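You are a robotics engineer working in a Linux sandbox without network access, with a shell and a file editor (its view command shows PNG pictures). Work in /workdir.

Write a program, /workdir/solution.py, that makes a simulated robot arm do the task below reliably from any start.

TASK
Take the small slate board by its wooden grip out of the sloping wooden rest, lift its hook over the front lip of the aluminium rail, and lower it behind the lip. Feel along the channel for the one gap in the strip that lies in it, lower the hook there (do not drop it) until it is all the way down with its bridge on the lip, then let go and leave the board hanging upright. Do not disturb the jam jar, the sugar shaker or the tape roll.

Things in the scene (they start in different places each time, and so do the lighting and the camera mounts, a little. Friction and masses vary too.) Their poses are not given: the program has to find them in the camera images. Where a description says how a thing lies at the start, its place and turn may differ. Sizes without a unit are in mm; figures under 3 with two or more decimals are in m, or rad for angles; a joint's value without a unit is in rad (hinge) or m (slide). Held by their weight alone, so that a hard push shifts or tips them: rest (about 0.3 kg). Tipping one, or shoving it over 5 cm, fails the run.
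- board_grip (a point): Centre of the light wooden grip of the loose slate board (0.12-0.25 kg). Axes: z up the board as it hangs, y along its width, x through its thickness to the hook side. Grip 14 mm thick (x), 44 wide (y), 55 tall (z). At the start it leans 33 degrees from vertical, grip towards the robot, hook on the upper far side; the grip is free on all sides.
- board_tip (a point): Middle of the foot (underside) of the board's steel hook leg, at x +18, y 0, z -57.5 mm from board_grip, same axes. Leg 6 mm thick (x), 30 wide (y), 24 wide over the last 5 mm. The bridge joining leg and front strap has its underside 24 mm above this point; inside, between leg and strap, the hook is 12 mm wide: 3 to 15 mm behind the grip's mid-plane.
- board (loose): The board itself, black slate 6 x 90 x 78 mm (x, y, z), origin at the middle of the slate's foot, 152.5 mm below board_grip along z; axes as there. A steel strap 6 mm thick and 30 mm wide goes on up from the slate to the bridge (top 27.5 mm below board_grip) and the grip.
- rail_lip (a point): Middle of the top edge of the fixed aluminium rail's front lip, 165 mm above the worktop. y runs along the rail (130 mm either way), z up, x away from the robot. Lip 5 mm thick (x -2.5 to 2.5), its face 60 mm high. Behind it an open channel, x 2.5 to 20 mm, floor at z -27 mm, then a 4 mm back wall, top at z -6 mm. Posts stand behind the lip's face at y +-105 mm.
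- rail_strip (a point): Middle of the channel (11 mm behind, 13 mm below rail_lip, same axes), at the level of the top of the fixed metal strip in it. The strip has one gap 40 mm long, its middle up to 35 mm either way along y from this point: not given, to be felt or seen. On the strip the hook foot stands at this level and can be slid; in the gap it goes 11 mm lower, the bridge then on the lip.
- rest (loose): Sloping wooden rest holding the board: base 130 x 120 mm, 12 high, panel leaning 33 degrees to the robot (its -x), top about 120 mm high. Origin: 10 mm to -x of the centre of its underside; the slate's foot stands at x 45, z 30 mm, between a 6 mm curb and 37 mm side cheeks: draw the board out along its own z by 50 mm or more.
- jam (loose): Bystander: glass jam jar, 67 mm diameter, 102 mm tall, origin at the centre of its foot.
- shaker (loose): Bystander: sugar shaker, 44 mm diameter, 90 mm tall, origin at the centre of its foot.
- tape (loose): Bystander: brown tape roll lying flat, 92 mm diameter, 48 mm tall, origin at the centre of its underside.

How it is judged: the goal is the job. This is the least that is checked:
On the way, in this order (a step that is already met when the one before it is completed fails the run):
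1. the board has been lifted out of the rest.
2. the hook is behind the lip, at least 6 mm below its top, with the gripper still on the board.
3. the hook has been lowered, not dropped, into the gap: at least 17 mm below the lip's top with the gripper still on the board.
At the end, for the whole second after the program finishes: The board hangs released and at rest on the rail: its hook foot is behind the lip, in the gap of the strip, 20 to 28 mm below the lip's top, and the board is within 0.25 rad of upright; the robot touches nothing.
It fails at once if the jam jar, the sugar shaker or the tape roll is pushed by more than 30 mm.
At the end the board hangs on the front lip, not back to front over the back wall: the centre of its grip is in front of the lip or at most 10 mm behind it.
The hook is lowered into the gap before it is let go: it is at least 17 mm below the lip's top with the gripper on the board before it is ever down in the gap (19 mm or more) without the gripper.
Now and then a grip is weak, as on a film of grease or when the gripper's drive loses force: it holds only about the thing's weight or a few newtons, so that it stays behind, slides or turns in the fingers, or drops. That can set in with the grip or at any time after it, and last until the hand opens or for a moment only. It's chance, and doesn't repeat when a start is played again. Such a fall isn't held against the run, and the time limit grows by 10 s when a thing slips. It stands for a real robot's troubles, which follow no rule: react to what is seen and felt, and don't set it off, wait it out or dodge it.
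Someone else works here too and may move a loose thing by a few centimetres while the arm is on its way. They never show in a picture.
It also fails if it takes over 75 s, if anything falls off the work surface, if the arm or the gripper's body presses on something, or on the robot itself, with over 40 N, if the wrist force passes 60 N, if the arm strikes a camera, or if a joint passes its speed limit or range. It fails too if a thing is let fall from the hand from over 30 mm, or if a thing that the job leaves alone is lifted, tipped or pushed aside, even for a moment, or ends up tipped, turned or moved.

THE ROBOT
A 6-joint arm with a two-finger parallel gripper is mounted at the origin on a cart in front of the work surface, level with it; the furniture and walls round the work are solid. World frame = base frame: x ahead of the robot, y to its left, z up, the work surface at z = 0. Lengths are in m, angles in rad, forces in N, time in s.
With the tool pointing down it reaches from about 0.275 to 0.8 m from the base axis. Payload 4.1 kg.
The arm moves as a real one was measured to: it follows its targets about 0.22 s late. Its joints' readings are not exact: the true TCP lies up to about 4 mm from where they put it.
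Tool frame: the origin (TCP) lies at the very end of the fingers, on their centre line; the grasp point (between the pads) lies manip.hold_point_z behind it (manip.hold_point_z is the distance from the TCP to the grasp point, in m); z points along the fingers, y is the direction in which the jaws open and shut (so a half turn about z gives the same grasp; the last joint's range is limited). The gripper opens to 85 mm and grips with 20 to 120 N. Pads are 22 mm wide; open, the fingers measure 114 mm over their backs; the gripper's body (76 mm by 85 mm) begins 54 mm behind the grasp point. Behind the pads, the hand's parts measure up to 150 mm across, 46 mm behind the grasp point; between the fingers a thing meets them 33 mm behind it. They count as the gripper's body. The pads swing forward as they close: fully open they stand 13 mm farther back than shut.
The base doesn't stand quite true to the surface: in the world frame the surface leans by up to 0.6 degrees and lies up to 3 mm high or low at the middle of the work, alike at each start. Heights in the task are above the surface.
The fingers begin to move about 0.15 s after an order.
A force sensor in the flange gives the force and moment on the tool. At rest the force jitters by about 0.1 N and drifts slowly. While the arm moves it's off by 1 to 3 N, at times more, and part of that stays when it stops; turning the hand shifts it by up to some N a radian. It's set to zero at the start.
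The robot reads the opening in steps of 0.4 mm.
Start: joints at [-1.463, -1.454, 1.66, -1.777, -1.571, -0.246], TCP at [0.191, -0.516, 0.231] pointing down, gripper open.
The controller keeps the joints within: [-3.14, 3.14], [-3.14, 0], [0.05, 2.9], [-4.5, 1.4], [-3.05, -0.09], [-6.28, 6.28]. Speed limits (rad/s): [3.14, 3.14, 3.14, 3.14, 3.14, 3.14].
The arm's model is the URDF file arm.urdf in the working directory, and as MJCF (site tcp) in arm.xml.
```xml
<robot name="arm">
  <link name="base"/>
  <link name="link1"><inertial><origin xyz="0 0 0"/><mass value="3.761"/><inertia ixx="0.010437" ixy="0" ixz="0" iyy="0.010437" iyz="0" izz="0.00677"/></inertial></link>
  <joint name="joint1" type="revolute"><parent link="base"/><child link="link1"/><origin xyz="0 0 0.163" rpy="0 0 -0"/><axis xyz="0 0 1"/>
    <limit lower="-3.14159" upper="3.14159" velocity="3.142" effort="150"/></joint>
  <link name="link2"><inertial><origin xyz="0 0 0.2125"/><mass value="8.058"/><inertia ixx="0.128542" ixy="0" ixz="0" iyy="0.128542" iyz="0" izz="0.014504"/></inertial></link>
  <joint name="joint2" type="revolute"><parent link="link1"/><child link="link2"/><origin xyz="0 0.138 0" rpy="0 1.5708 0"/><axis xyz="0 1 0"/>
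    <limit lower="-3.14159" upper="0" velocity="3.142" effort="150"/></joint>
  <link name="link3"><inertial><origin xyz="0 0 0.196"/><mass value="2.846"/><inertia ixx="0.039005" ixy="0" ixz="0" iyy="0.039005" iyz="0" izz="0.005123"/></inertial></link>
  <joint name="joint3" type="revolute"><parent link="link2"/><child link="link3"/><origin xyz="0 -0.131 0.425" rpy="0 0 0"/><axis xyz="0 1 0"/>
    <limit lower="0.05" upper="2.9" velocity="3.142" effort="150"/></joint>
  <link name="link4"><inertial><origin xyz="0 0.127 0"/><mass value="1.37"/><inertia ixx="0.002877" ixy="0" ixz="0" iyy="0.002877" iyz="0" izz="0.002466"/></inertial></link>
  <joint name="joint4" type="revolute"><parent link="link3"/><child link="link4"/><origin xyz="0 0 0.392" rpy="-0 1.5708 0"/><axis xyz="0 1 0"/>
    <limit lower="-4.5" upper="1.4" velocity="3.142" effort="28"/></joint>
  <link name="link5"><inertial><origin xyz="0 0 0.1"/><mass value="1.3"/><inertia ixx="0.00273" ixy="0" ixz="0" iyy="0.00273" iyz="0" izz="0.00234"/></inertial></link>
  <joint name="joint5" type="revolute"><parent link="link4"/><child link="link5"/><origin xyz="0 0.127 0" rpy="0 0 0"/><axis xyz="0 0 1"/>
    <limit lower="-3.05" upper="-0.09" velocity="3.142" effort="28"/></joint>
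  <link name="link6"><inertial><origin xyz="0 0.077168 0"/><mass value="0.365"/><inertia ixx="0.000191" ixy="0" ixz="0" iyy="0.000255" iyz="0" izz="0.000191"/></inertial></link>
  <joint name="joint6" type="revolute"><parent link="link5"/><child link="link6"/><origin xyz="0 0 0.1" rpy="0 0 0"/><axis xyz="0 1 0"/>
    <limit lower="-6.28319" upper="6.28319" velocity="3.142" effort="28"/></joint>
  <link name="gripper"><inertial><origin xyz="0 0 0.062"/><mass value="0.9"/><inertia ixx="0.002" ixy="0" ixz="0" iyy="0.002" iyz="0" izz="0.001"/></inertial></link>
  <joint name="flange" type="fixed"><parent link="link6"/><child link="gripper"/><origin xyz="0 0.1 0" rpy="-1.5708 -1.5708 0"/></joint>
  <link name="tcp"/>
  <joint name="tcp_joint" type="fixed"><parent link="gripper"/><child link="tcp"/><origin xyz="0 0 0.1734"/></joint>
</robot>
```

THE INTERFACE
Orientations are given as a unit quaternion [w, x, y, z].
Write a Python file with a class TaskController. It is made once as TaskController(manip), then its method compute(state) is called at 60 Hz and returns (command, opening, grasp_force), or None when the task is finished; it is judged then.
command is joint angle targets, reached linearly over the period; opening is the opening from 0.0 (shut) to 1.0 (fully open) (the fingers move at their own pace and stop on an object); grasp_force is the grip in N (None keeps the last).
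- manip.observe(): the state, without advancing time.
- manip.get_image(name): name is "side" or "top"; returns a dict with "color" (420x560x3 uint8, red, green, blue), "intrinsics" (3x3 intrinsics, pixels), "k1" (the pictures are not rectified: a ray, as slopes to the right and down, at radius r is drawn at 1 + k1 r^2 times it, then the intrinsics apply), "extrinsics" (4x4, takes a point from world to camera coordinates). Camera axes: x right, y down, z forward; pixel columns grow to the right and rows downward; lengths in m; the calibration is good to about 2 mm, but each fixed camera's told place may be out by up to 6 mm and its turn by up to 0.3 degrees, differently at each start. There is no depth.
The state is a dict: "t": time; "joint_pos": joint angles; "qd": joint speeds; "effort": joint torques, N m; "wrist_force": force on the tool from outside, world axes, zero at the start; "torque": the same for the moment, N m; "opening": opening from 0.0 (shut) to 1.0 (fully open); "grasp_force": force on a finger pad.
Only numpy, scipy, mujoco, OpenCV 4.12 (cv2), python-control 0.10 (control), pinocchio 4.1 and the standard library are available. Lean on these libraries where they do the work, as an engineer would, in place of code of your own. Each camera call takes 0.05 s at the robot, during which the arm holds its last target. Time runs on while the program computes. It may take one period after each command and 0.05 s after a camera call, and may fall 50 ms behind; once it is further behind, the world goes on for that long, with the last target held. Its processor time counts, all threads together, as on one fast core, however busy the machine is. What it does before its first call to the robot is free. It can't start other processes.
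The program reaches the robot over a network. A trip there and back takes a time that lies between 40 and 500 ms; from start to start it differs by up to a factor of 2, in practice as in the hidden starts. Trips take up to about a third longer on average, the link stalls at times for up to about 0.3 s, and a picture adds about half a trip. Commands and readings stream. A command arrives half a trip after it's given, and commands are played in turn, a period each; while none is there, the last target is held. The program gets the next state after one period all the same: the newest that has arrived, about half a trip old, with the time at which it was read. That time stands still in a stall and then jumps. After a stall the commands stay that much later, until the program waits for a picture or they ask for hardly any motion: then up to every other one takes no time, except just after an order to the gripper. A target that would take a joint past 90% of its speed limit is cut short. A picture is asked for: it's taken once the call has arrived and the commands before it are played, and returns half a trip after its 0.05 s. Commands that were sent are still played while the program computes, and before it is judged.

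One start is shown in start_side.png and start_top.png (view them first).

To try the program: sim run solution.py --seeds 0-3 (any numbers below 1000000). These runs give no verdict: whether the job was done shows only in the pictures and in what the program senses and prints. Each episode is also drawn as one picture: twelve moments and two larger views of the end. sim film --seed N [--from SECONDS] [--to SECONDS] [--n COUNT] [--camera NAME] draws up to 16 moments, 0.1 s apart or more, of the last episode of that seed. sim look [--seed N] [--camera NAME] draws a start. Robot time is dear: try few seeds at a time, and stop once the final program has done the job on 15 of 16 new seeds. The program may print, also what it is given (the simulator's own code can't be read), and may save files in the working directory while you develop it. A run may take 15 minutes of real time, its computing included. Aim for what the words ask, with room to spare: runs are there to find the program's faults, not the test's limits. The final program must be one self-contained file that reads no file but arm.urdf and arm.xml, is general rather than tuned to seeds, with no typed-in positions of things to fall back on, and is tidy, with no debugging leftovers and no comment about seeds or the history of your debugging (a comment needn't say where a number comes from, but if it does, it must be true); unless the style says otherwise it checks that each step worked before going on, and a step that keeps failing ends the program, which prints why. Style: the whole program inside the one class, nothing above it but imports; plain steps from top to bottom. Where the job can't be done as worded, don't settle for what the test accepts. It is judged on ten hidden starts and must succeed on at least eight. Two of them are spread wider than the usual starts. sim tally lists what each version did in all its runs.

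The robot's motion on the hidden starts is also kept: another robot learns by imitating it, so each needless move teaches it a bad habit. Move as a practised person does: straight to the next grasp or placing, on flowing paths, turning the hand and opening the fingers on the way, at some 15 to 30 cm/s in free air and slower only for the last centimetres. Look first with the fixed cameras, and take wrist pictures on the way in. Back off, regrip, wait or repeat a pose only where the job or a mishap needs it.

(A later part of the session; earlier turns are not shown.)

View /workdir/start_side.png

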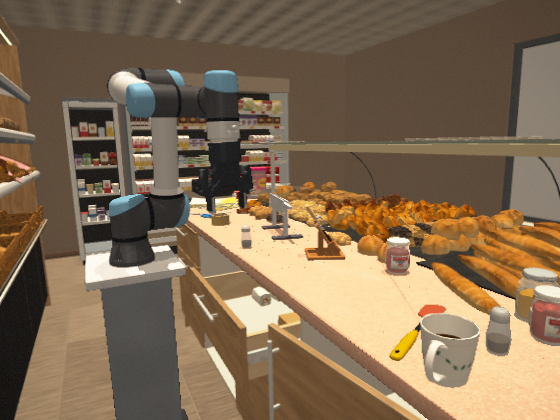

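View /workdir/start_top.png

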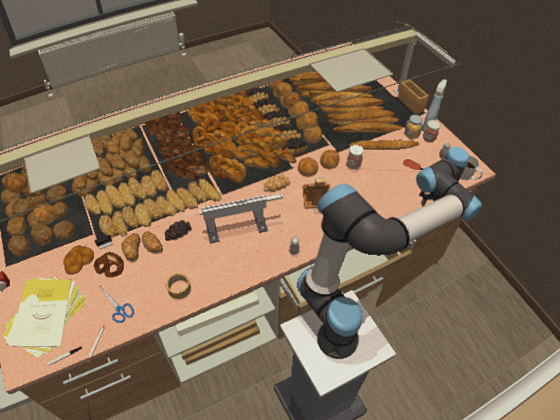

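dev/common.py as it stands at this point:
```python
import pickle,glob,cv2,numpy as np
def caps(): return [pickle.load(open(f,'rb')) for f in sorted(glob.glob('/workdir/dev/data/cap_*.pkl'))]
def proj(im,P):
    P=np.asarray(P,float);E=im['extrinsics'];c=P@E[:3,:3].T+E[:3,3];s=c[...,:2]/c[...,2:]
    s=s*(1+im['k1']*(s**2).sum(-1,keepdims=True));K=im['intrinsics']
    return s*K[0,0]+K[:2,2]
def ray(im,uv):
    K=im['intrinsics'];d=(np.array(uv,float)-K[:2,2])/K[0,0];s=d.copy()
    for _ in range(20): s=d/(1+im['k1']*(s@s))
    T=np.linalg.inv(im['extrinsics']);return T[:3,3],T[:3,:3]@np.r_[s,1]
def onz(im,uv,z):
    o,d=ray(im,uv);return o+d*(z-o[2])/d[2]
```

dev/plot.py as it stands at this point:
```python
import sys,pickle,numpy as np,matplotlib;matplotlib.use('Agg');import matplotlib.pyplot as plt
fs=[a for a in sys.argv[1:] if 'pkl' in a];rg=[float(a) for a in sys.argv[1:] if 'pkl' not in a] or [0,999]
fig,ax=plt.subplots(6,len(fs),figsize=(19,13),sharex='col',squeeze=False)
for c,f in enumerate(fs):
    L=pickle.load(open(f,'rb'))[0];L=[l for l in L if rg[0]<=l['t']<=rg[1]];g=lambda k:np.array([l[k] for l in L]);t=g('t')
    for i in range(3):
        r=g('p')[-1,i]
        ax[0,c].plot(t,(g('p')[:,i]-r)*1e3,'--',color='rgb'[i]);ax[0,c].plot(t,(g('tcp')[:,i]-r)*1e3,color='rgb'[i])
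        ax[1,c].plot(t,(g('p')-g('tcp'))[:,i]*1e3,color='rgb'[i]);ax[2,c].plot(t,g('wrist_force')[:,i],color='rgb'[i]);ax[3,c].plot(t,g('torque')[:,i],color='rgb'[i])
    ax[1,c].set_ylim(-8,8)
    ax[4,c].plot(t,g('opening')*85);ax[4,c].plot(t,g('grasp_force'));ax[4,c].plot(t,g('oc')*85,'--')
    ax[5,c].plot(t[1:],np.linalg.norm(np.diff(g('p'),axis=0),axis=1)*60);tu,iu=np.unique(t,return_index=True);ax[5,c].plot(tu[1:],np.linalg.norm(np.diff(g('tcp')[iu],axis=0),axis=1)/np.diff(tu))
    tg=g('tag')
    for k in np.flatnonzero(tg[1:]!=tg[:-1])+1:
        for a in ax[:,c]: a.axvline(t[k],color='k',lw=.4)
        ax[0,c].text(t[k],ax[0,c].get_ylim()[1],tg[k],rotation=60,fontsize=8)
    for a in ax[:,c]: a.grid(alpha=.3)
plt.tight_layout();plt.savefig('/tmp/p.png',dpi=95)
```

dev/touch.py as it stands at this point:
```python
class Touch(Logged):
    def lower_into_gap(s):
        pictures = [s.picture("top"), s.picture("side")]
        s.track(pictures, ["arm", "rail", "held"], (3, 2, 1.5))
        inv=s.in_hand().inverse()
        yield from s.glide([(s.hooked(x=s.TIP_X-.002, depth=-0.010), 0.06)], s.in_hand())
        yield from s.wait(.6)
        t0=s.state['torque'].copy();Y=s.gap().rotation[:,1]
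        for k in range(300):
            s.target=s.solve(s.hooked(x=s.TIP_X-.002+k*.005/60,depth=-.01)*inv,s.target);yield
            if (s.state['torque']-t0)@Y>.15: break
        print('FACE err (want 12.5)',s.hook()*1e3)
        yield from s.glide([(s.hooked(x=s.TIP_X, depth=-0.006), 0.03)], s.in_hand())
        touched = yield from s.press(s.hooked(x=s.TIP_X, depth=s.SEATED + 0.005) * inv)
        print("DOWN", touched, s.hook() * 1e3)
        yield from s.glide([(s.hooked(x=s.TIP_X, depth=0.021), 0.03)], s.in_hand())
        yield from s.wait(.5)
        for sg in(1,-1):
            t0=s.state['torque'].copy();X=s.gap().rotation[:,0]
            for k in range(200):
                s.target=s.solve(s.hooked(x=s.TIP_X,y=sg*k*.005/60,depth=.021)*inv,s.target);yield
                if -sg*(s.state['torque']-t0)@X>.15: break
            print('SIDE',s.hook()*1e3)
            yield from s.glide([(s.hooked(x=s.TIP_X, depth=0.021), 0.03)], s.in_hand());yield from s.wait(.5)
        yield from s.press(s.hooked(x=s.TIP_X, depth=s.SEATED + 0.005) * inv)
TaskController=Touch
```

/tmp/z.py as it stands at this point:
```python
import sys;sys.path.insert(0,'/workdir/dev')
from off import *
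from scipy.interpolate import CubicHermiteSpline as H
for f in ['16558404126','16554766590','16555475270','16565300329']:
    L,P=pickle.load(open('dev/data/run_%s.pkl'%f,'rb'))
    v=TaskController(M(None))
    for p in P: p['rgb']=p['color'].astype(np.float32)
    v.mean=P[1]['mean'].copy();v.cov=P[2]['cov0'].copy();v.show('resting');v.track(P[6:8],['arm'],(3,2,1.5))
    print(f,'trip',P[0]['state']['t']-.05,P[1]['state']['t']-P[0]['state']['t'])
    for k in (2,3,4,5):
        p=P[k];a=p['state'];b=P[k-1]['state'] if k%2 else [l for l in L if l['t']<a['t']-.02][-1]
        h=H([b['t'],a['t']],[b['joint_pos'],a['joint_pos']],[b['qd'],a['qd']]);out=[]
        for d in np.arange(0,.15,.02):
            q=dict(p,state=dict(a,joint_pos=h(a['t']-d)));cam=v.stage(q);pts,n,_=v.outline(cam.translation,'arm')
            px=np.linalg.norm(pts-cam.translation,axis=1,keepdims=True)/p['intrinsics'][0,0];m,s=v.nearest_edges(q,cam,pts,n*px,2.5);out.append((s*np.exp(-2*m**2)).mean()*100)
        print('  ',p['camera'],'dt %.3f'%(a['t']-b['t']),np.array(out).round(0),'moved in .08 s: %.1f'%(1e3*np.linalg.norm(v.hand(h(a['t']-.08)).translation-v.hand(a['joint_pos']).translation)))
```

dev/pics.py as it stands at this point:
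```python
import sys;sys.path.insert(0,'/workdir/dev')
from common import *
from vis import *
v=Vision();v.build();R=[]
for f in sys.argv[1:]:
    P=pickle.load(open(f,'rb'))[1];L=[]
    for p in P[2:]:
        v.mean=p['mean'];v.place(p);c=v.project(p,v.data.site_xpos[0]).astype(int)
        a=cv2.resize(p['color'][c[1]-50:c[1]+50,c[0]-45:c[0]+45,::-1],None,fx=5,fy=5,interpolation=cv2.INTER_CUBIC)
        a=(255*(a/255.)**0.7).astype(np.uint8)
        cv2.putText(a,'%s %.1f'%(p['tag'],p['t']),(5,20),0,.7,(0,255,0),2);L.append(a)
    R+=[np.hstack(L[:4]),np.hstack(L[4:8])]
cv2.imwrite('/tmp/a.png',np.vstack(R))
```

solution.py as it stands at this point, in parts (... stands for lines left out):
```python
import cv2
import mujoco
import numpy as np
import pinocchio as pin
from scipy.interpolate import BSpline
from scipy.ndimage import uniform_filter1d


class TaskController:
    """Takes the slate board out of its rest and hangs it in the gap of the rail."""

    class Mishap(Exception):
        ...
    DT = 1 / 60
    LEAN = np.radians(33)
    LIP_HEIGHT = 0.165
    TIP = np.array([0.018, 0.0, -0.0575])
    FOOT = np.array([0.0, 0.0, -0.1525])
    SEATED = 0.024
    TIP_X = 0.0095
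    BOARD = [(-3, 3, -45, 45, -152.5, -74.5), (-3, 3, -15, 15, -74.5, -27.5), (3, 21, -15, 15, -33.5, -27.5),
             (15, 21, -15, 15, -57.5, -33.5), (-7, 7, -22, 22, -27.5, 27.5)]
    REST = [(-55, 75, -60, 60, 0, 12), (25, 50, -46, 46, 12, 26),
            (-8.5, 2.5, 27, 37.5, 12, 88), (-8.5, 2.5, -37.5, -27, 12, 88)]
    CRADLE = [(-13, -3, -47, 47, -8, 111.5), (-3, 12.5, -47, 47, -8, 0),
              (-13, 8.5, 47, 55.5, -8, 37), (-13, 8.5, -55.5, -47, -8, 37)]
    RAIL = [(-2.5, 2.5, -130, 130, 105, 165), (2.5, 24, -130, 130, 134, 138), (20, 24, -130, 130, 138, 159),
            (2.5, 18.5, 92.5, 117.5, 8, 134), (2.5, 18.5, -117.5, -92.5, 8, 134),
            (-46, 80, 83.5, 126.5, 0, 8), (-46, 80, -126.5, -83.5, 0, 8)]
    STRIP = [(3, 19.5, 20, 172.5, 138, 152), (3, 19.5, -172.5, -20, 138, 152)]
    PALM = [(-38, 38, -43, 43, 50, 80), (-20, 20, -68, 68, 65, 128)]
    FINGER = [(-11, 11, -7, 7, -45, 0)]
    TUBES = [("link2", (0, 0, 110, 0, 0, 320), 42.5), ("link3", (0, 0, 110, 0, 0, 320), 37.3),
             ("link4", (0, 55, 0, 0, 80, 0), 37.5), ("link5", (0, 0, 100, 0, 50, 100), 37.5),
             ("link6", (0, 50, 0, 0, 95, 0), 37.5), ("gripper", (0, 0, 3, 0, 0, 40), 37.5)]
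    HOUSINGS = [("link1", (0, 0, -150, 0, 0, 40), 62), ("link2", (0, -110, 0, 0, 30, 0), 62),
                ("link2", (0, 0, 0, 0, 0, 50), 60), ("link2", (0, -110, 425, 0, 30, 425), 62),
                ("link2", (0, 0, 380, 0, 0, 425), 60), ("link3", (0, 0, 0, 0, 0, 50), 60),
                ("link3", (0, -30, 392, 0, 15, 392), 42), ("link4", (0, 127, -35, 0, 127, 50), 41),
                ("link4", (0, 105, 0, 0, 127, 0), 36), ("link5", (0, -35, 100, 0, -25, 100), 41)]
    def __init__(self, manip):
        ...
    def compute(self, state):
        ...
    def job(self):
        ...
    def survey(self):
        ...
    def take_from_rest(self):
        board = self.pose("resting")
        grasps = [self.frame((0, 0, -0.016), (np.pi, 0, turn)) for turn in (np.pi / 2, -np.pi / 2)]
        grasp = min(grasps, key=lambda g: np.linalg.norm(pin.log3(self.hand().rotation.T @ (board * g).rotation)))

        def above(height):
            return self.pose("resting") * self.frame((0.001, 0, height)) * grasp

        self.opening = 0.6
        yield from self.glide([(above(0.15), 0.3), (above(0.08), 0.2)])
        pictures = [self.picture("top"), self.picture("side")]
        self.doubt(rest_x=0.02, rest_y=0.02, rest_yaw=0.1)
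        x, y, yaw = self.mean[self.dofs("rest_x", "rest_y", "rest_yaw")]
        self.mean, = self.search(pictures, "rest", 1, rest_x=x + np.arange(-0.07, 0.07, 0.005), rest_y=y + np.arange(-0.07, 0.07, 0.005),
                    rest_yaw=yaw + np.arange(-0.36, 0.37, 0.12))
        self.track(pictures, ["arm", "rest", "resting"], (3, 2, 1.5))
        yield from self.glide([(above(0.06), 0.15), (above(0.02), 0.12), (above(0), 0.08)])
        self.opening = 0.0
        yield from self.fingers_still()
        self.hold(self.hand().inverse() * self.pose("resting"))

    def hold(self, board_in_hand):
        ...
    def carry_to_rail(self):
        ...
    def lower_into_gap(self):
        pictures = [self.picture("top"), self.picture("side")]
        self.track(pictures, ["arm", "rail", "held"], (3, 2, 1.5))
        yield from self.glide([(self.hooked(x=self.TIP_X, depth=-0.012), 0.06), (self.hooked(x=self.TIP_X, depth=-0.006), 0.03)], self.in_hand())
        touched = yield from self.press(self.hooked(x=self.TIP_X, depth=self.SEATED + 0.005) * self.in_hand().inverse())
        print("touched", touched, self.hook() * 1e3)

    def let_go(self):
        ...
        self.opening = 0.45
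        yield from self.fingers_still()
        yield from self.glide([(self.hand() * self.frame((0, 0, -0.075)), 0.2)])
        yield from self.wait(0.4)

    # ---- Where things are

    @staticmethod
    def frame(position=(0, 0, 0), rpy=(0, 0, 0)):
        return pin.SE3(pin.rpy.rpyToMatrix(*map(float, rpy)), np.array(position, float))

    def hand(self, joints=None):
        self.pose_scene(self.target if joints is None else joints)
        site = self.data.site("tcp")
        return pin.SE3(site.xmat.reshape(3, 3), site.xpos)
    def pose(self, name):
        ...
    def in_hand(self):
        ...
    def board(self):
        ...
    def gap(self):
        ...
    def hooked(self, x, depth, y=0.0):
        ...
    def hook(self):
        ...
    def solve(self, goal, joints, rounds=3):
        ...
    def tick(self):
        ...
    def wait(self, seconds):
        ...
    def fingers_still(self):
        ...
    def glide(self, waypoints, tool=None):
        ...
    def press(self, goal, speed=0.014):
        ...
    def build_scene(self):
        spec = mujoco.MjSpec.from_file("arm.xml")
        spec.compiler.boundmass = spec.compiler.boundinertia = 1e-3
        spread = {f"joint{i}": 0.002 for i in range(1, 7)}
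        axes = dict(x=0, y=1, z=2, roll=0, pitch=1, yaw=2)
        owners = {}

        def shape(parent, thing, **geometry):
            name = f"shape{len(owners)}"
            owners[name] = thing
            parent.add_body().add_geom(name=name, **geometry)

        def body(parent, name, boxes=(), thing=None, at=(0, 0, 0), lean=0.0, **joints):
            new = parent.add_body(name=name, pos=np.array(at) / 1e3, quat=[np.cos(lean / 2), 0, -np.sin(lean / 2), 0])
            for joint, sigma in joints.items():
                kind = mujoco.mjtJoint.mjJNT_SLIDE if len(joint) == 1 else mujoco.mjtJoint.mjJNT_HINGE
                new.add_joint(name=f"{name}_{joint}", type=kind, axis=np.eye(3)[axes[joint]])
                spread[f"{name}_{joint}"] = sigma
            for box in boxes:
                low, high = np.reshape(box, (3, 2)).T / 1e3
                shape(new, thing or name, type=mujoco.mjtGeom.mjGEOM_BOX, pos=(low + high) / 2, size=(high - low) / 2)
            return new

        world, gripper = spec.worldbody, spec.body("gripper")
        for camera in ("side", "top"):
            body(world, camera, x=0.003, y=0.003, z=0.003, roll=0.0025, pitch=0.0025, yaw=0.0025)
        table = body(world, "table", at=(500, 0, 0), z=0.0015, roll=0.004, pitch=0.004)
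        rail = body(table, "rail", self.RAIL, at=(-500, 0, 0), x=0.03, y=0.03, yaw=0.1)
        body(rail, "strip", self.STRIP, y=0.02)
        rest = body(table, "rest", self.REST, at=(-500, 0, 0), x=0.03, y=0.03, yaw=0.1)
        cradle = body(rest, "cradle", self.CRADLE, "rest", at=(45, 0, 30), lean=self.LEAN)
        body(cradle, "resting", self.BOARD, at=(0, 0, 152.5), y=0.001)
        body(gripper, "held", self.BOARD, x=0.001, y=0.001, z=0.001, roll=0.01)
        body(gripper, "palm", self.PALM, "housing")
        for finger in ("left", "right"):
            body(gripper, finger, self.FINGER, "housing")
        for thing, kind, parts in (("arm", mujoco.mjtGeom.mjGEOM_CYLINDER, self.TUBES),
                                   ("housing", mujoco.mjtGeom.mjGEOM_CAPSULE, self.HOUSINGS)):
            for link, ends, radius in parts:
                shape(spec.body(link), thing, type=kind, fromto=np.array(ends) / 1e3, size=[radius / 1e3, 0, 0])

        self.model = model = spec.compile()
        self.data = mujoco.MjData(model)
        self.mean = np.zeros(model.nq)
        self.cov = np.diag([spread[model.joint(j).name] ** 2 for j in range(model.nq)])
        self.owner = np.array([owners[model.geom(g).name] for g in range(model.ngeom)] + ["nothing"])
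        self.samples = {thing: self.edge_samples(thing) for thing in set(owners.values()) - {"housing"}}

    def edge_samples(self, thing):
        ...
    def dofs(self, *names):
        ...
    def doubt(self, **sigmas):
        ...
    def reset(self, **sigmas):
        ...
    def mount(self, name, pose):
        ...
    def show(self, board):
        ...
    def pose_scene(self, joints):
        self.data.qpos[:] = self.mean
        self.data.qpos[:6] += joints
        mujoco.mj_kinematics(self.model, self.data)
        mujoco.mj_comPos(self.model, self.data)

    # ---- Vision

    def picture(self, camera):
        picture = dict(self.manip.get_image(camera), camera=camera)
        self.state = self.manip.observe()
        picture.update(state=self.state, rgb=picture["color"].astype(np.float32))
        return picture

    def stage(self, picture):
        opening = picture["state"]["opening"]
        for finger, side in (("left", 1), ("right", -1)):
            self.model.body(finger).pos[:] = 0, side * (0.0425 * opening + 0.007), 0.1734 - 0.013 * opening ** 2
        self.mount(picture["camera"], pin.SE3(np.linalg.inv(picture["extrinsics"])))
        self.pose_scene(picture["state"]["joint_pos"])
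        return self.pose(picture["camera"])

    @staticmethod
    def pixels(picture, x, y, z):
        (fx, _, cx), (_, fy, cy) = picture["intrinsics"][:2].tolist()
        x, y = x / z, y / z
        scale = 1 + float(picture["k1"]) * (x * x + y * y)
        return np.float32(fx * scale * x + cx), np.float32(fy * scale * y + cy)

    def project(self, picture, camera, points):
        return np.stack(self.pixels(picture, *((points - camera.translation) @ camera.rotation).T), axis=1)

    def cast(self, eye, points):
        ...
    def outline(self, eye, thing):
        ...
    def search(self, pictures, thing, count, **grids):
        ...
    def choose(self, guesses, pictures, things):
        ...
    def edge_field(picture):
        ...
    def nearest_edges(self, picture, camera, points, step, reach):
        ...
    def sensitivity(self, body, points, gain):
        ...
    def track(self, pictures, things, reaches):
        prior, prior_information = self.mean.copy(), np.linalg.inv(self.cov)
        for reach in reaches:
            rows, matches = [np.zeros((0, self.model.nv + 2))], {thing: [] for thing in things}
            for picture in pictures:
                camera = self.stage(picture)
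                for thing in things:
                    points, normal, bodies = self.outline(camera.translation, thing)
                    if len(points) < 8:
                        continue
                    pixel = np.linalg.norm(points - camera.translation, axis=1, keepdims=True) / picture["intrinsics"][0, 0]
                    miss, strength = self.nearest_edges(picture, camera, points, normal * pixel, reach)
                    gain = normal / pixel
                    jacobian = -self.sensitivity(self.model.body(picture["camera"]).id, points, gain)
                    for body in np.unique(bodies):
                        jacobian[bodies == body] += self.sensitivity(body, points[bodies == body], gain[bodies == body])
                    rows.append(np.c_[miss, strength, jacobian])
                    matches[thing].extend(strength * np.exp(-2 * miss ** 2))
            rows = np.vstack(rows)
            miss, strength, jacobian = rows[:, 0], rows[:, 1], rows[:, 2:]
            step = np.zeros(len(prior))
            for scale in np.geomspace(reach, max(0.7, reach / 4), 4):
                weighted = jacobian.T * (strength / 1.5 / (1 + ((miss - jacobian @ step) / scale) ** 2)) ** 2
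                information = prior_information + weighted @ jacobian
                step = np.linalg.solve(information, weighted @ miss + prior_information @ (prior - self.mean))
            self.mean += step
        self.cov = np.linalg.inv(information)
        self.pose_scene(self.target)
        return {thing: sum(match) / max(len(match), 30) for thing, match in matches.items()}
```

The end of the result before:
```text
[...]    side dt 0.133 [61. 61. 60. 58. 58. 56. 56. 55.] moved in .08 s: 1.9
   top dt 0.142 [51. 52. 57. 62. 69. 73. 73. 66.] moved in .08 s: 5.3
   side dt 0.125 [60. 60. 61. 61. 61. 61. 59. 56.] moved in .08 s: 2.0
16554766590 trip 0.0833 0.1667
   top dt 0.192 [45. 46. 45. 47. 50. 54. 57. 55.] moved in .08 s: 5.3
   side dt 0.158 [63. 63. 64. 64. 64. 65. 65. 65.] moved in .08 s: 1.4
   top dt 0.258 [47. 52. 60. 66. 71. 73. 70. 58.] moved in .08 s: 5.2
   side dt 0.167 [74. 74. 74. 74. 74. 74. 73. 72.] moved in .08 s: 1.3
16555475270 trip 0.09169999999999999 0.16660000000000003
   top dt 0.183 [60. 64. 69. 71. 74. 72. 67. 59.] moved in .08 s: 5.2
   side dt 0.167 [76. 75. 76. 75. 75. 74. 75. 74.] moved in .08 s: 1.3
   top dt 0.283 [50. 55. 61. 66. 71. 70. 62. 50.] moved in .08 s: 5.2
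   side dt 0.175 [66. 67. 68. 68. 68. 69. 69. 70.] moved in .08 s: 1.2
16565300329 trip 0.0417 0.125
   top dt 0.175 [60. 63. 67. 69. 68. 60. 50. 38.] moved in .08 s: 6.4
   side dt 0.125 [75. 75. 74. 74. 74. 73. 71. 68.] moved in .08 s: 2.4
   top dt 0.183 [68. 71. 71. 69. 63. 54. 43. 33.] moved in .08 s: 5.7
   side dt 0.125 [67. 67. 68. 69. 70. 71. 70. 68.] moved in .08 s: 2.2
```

```bash
cd /workdir; python3 - <<'E'
s=open('solution.py').read()
s=s.replace("import BSpline","import BSpline, CubicHermiteSpline")
a=s.index('    def picture(');b=s.index('    @staticmethod\n    def pixels')
s=s[:a]+'''    def picture(self, camera):
        before = self.state
        picture = dict(self.manip.get_image(camera), camera=camera)
        self.state = after = self.manip.observe()
        span = max(after["t"] - before["t"], 0.1)
        motion = CubicHermiteSpline([-span, 0], [before["joint_pos"], after["joint_pos"]], [before["qd"], after["qd"]])
        picture.update(joints=motion(-0.085), speeds=motion(-0.085, 1), opening=after["opening"],
                       rgb=picture["color"].astype(np.float32))
        self.reset(**{f"{camera}_delay": 0.03})
        return picture

    def stage(self, picture):
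        opening, delay = picture["opening"], self.mean[self.dofs(picture["camera"] + "_delay")]
        for finger, side in (("left", 1), ("right", -1)):
            self.model.body(finger).pos[:] = 0, side * (0.0425 * opening + 0.007), 0.1734 - 0.013 * opening ** 2
        self.mount(picture["camera"], pin.SE3(np.linalg.inv(picture["extrinsics"])))
        self.pose_scene(picture["joints"] + delay * picture["speeds"])
        return self.pose(picture["camera"])

'''+s[b:]
s=s.replace('''roll=0.0025, pitch=0.0025, yaw=0.0025)
''','''roll=0.0025, pitch=0.0025, yaw=0.0025)
        body(world, "clock")
''') if False else s
s=s.replace('''        table = body(world''','''            world.add_body().add_joint(name=f"{camera}_delay")
            spread[f"{camera}_delay"] = 0.03
        table = body(world''')
s=s.replace('''                    rows.append(np.c_[miss''','''                    jacobian[:, self.dofs(picture["camera"] + "_delay")[0]] = jacobian[:, :6] @ picture["speeds"]
                    rows.append(np.c_[miss''')
s=s.replace('''        pictures = [self.picture("top"), self.picture("side")]
        self.track(pictures, ["arm", "rail", "held"]''','''        pictures = [self.picture("side"), self.picture("top")]
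        self.track(pictures, ["arm", "rail", "held"]''')
open('solution.py','w').write(s)
E
sed -i 's/\[s.picture("top"), s.picture("side")\]/[s.picture("side"), s.picture("top")]/' dev/touch.py
cat > dev/drop.py <<'E'
class Drop(Logged):
    def job(s):
        s.survey();g=s.take_from_rest();yield from g
        pre=s.hand()*s.frame((0,0,-.08))
        T=np.random.default_rng(int(s.mean[s.dofs('rest_x')[0]]*1e6)).uniform(.5,3.8);print('drop at',T)
        try:
            for k,_ in enumerate(s.carry_to_rail()):
                if k==int(T*60): s.opening=.2
                if k==int(T*60)+10: s.opening=0
                yield
            yield from s.wait(1)
        except s.Mishap as e: print(e)
        s.holding=False
        yield from s.wait(.8);s.picture('top');s.picture('side')
        up=s.hand();up.translation[2]=.32;pre.translation[2]=.3
        yield from s.glide([(up,.3),(pre,.3)]);yield from s.wait(.3)
TaskController=Drop
E
cat solution.py dev/hook.py dev/drop.py > dev/t_drop.py; sim run dev/t_drop.py --seeds 16-27 | tee /tmp/drop.txt | grep -E "seed.*ran|drop at|pkl|slipped|Error|missed|^    [23]\.[0-9] "
```

```text
seed 16: ran (9.98 s, 0.44 s of it while the program computed)
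    3.3 arm 0.78 rest 0.73 resting 0.58 | rest [ 608.6 -287.4 -470.9] rail [555.3 232.9 116.1  13.7] held [0. 0. 0. 0.]
    drop at 0.7545415927237504
    the board slipped out of the fingers
    dev/data/run_16779539984.pkl
seed 17: ran (11.8 s, 0.25 s of it while the program computed)
    3.0 arm 0.79 rest 0.79 resting 0.65 | rest [ 610.9 -238.3 -312.3] rail [573.7 224.7  58.8  34.3] held [0. 0. 0. 0.]
    drop at 2.0586959233822233
    the board slipped out of the fingers
    dev/data/run_16780731378.pkl
seed 18: ran (11.76 s, 0.39 s of it while the program computed)
    3.5 arm 0.72 rest 0.82 resting 0.70 | rest [ 535.  -130.  -266.7] rail [470.2 187.1 139.8  27.5] held [0. 0. 0. 0.]
    drop at 1.8806129557761084
    the board slipped out of the fingers
    dev/data/run_16786799864.pkl
seed 19: ran (13.93 s, 0.58 s of it while the program computed)
    3.6 arm 0.71 rest 0.80 resting 0.65 | rest [ 551.7 -108.4  125.2] rail [516.6 123.9 -37.2   5.7] held [0. 0. 0. 0.]
    drop at 3.340427492613412
    dev/data/run_16786147407.pkl
seed 20: ran (9.55 s, 0.38 s of it while the program computed)
    3.0 arm 0.73 rest 0.72 resting 0.62 | rest [ 488.9 -245.4 -246.6] rail [ 638.    89.6 -138.9  -34.2] held [0. 0. 0. 0.]
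    drop at 0.6953302121669576
    the board slipped out of the fingers
    dev/data/run_16806039037.pkl
seed 21: ran (9.63 s, 0.34 s of it while the program computed)
    3.1 arm 0.72 rest 0.76 resting 0.64 | rest [ 520.7 -196.8 -433.7] rail [611.9 162.9  96.5 -22.3] held [0. 0. 0. 0.]
    drop at 0.7300105439132742
    the board slipped out of the fingers
    dev/data/run_16806901249.pkl
seed 22: ran (11.9 s, 0.38 s of it while the program computed)
    2.6 arm 0.69 rest 0.79 resting 0.63 | rest [ 524.  -286.5  201.1] rail [ 488.7  246.5 -266.9  -11.7] held [0. 0. 0. 0.]
    drop at 2.194533054455435
    the board slipped out of the fingers
    dev/data/run_16823197310.pkl
seed 23: ran (10.42 s, 0.43 s of it while the program computed)
    3.4 arm 0.74 rest 0.79 resting 0.71 | rest [ 578.3 -185.8 -469.9] rail [492.1 165.9 -88.8  -1.6] held [0. 0. 0. 0.]
    drop at 1.0433678036880178
    the board slipped out of the fingers
    dev/data/run_16822233685.pkl
seed 24: ran (11.66 s, 0.4 s of it while the program computed)
    3.0 arm 0.67 rest 0.82 resting 0.63 | rest [ 494.  -193.   -80.7] rail [524.6 270.3 -52.3 -32.3] held [0. 0. 0. 0.]
    drop at 2.0248142911425084
    the board slipped out of the fingers
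    dev/data/run_16837039274.pkl
seed 25: ran (14.42 s, 0.33 s of it while the program computed)
    2.9 arm 0.82 rest 0.76 resting 0.55 | rest [ 567.8 -258.    69.9] rail [555.6 207.  252.1  19.7] held [0. 0. 0. 0.]
    drop at 1.1310017557495846
    dev/data/run_16844769475.pkl
seed 26: ran (9.42 s, 0.51 s of it while the program computed)
    2.8 arm 0.66 rest 0.78 resting 0.74 | rest [ 466.9 -256.5  205.4] rail [464.5  33.5 -94.7   1. ] held [0. 0. 0. 0.]
    drop at 2.875921654213893
    the board slipped out of the fingers
    dev/data/run_16862787305.pkl
seed 27: ran (14.12 s, 0.48 s of it while the program computed)
    2.8 arm 0.66 rest 0.74 resting 0.59 | rest [ 491.5 -282.5 -352.4] rail [ 421.7  299.5 -193.4   27.9] held [0. 0. 0. 0.]
    drop at 3.5237703746446143
    the board slipped out of the fingers
    dev/data/run_16858087881.pkl
```

```bash
cd /workdir; grep -o 'dev/data/run.*pkl' /tmp/drop.txt > dev/drops.txt; grep -E "peaks|^    0\.[0-9]" /tmp/drop.txt | cut -c1-150; cat > /tmp/z.py <<'E'
import sys;sys.path.insert(0,'/workdir/dev')
from common import *
A=[];B=[]
for i,f in enumerate(open('dev/drops.txt').read().split()):
    L,P=pickle.load(open(f,'rb'))
    t=lambda p:cv2.resize(p['color'][140:290,170:350,::-1],None,fx=2,fy=2,interpolation=cv2.INTER_CUBIC)
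    a=np.hstack([t(P[-4]),t(P[-2]),cv2.resize(P[-1]['color'][150:300,220:340,::-1],None,fx=2,fy=2,interpolation=cv2.INTER_CUBIC)]);cv2.putText(a,str(i+16),(5,20),0,.7,(0,255,0),2);A.append(a)
cv2.imwrite('/tmp/a.png',np.vstack([np.hstack(A[i:i+2]) for i in range(0,12,2)]))
E
python3 /tmp/z.py
```

View /tmp/a.png

```text
  peaks (forces smoothed over 0.04 s; joint_speed as a share of its limit): {'wrist_N': 2.29, 'joint_speed': 0.35}
    0.3 rail 0.77 strip 0.75 rest 0.73 resting 0.57 | rest [ 608.9 -287.4 -473. ] rail [555.6 232.8 115.8  13.7] held [0. 0. 0. 0.]
  peaks (forces smoothed over 0.04 s; joint_speed as a share of its limit): {'wrist_N': 2.1, 'joint_speed': 0.32}
    0.2 rail 0.81 strip 0.76 rest 0.79 resting 0.64 | rest [ 611.3 -237.6 -310.2] rail [574.  225.1  58.8  34.3] held [0. 0. 0. 0.]
  peaks (forces smoothed over 0.04 s; joint_speed as a share of its limit): {'wrist_N': 4.94, 'joint_speed': 0.33}
    0.3 rail 0.69 strip 0.76 rest 0.82 resting 0.70 | rest [ 535.8 -128.5 -260.3] rail [470.2 187.8 140.   27.6] held [0. 0. 0. 0.]
  peaks (forces smoothed over 0.04 s; joint_speed as a share of its limit): {'wrist_N': 45.32, 'joint_speed': 0.36}
    0.3 rail 0.80 strip 0.68 rest 0.83 resting 0.69 | rest [ 551.5 -108.4  127.7] rail [516.4 123.9 -37.2   5.7] held [0. 0. 0. 0.]
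  peaks (forces smoothed over 0.04 s; joint_speed as a share of its limit): {'wrist_N': 2.55, 'joint_speed': 0.32}
    0.3 rail 0.75 strip 0.76 rest 0.71 resting 0.57 | rest [ 489.4 -245.2 -246.7] rail [ 638.4   89.3 -138.6  -34.2] held [0. 0. 0. 0.]
  peaks (forces smoothed over 0.04 s; joint_speed as a share of its limit): {'wrist_N': 8.08, 'joint_speed': 0.38}
    0.3 rail 0.75 strip 0.71 rest 0.75 resting 0.62 | rest [ 520.6 -196.9 -433. ] rail [611.9 163.   96.2 -22.3] held [0. 0. 0. 0.]
  peaks (forces smoothed over 0.04 s; joint_speed as a share of its limit): {'wrist_N': 4.15, 'joint_speed': 0.34}
    0.2 rail 0.77 strip 0.83 rest 0.81 resting 0.68 | rest [ 522.5 -288.4  204.1] rail [ 488.4  246.3 -267.2  -11.7] held [0. 0. 0. 0.]
  peaks (forces smoothed over 0.04 s; joint_speed as a share of its limit): {'wrist_N': 3.54, 'joint_speed': 0.37}
    0.3 rail 0.70 strip 0.73 rest 0.76 resting 0.67 | rest [ 578.8 -185.1 -469.5] rail [492.3 165.7 -88.9  -1.6] held [0. 0. 0. 0.]
  peaks (forces smoothed over 0.04 s; joint_speed as a share of its limit): {'wrist_N': 2.05, 'joint_speed': 0.32}
    0.3 rail 0.77 strip 0.87 rest 0.82 resting 0.68 | rest [ 493.9 -193.5  -82.8] rail [524.9 270.2 -52.4 -32.3] held [0. 0. 0. 0.]
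  peaks (forces smoothed over 0.04 s; joint_speed as a share of its limit): {'wrist_N': 5.92, 'joint_speed': 0.25}
    0.3 rail 0.77 strip 0.81 rest 0.80 resting 0.52 | rest [ 566.6 -259.3   72.2] rail [555.7 207.1 251.7  19.6] held [0. 0. 0. 0.]
  peaks (forces smoothed over 0.04 s; joint_speed as a share of its limit): {'wrist_N': 2.14, 'joint_speed': 0.17}
    0.3 rail 0.76 strip 0.74 rest 0.77 resting 0.72 | rest [ 465.8 -257.7  205.9] rail [464.2  33.4 -94.9   1. ] held [0. 0. 0. 0.]
  peaks (forces smoothed over 0.04 s; joint_speed as a share of its limit): {'wrist_N': 4.09, 'joint_speed': 0.35}
    0.2 rail 0.76 strip 0.80 rest 0.71 resting 0.57 | rest [ 490.  -284.5 -348.4] rail [ 421.8  299.2 -193.6   28. ] held [0. 0. 0. 0.]
```

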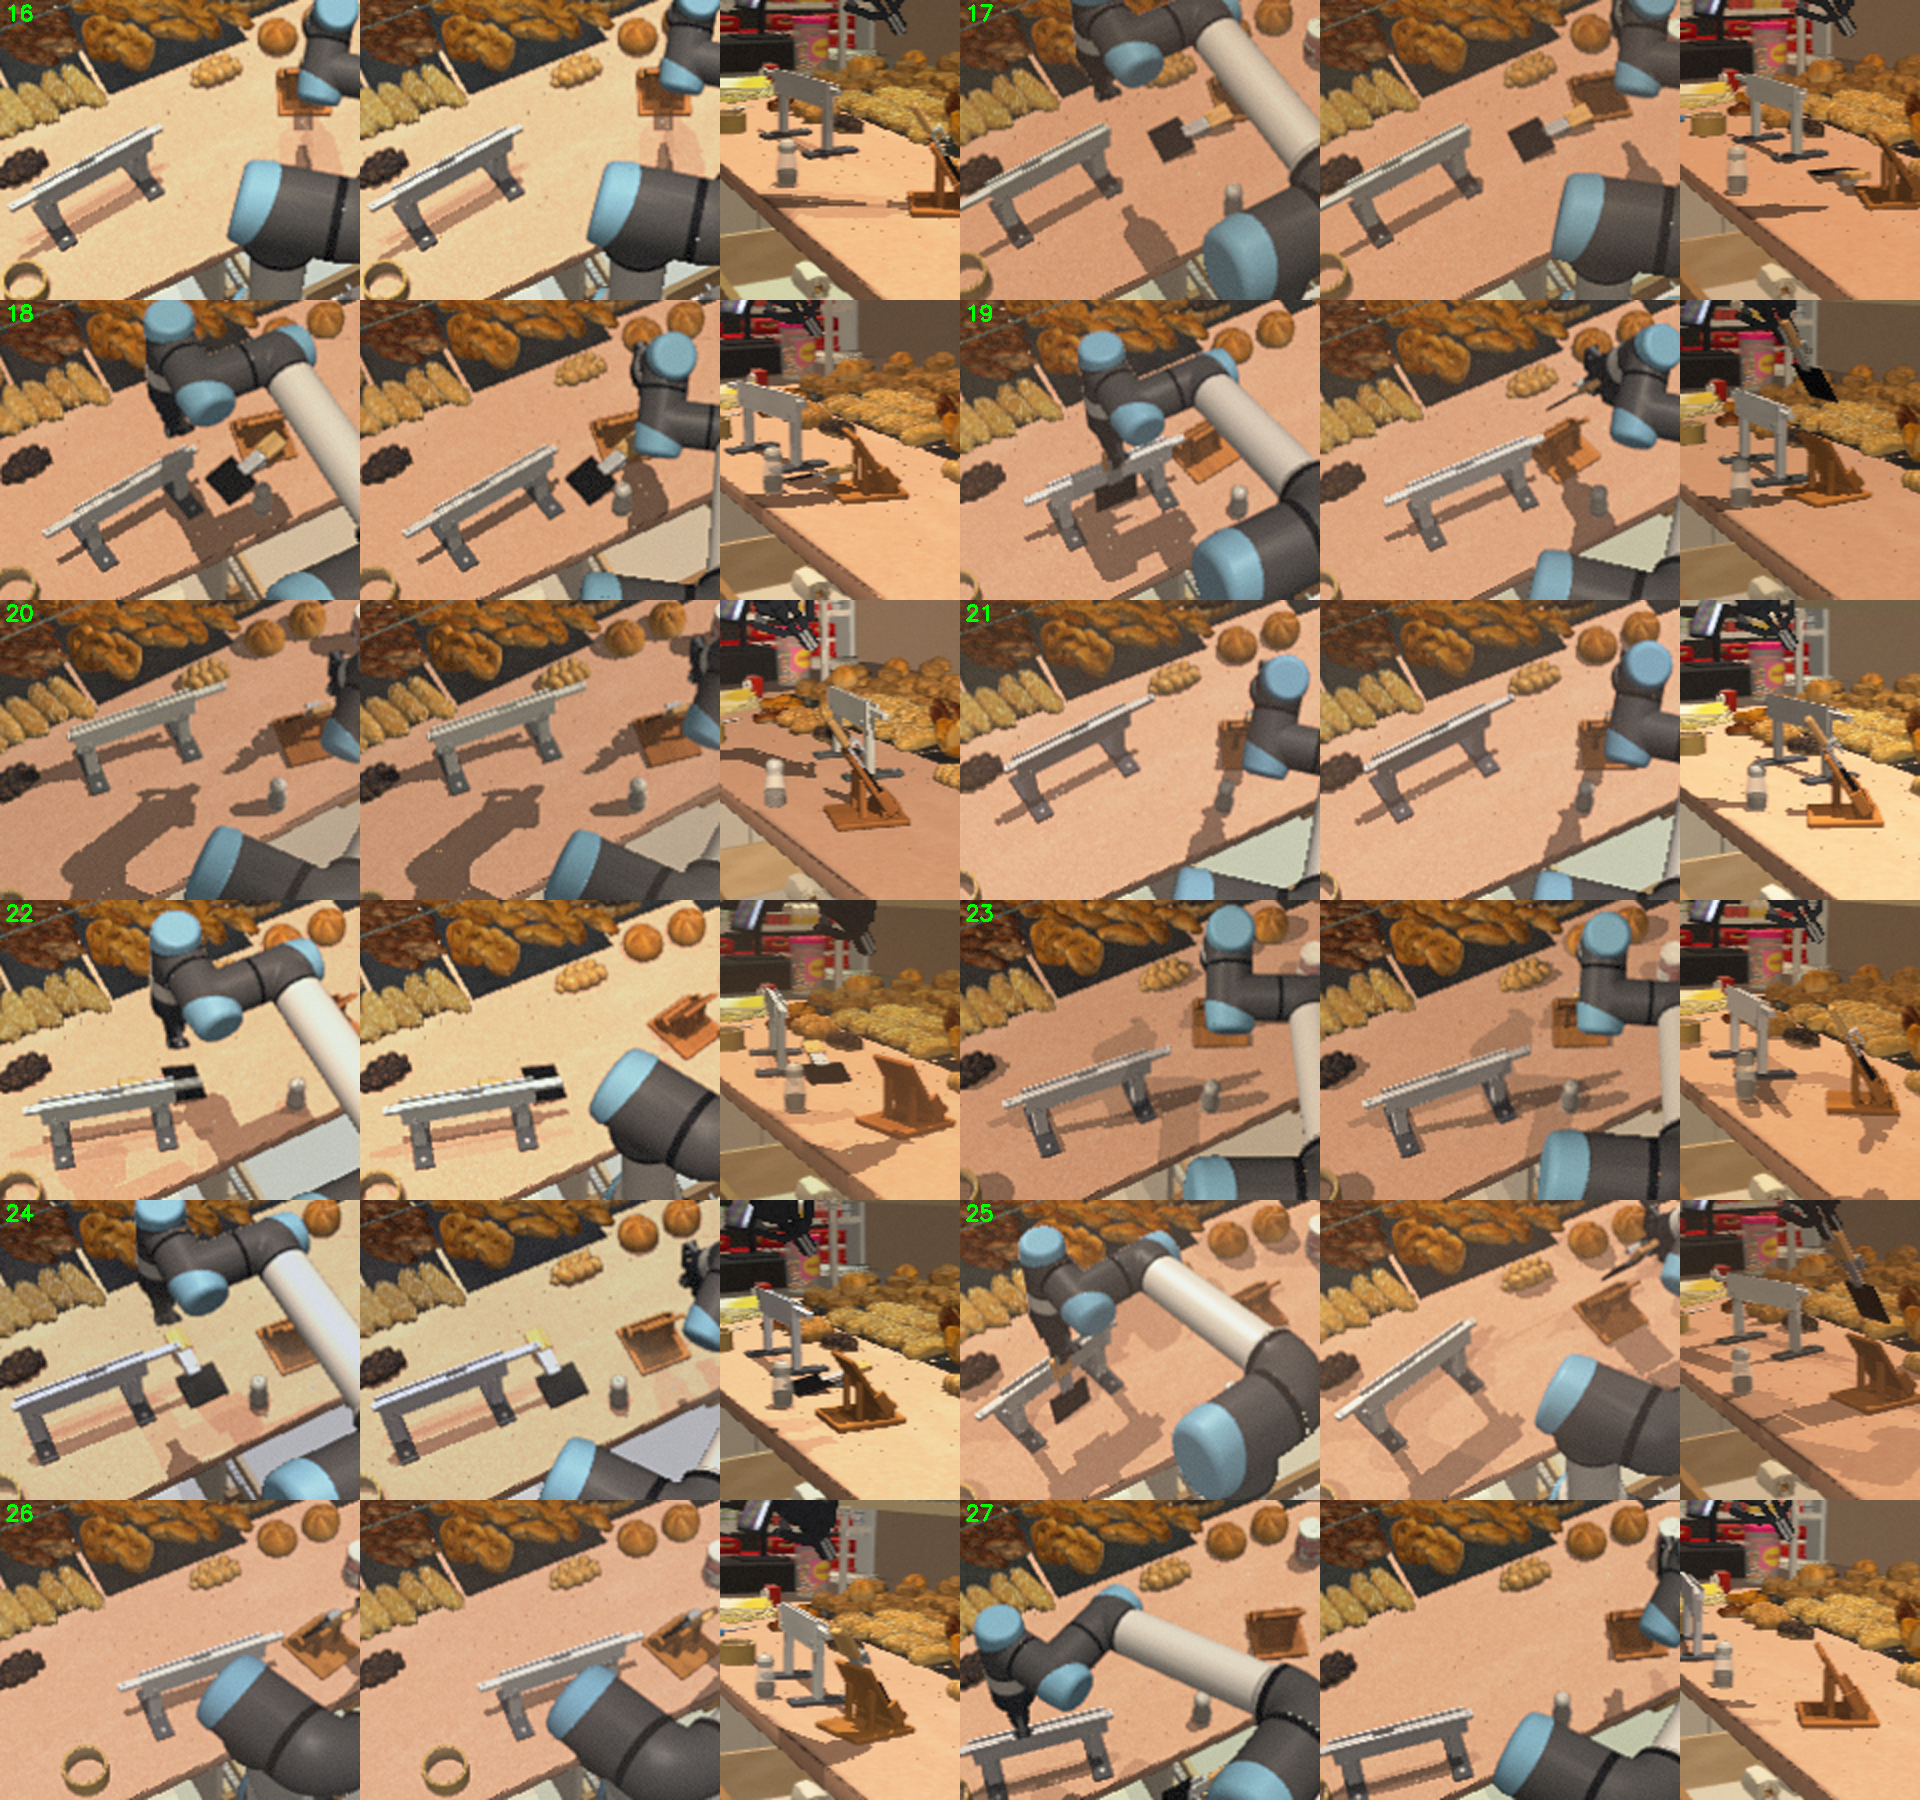

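```bash
cd /workdir; python3 dev/plot.py dev/data/run_16862787305.pkl dev/data/run_16786147407.pkl 3 11
```

View /tmp/p.png

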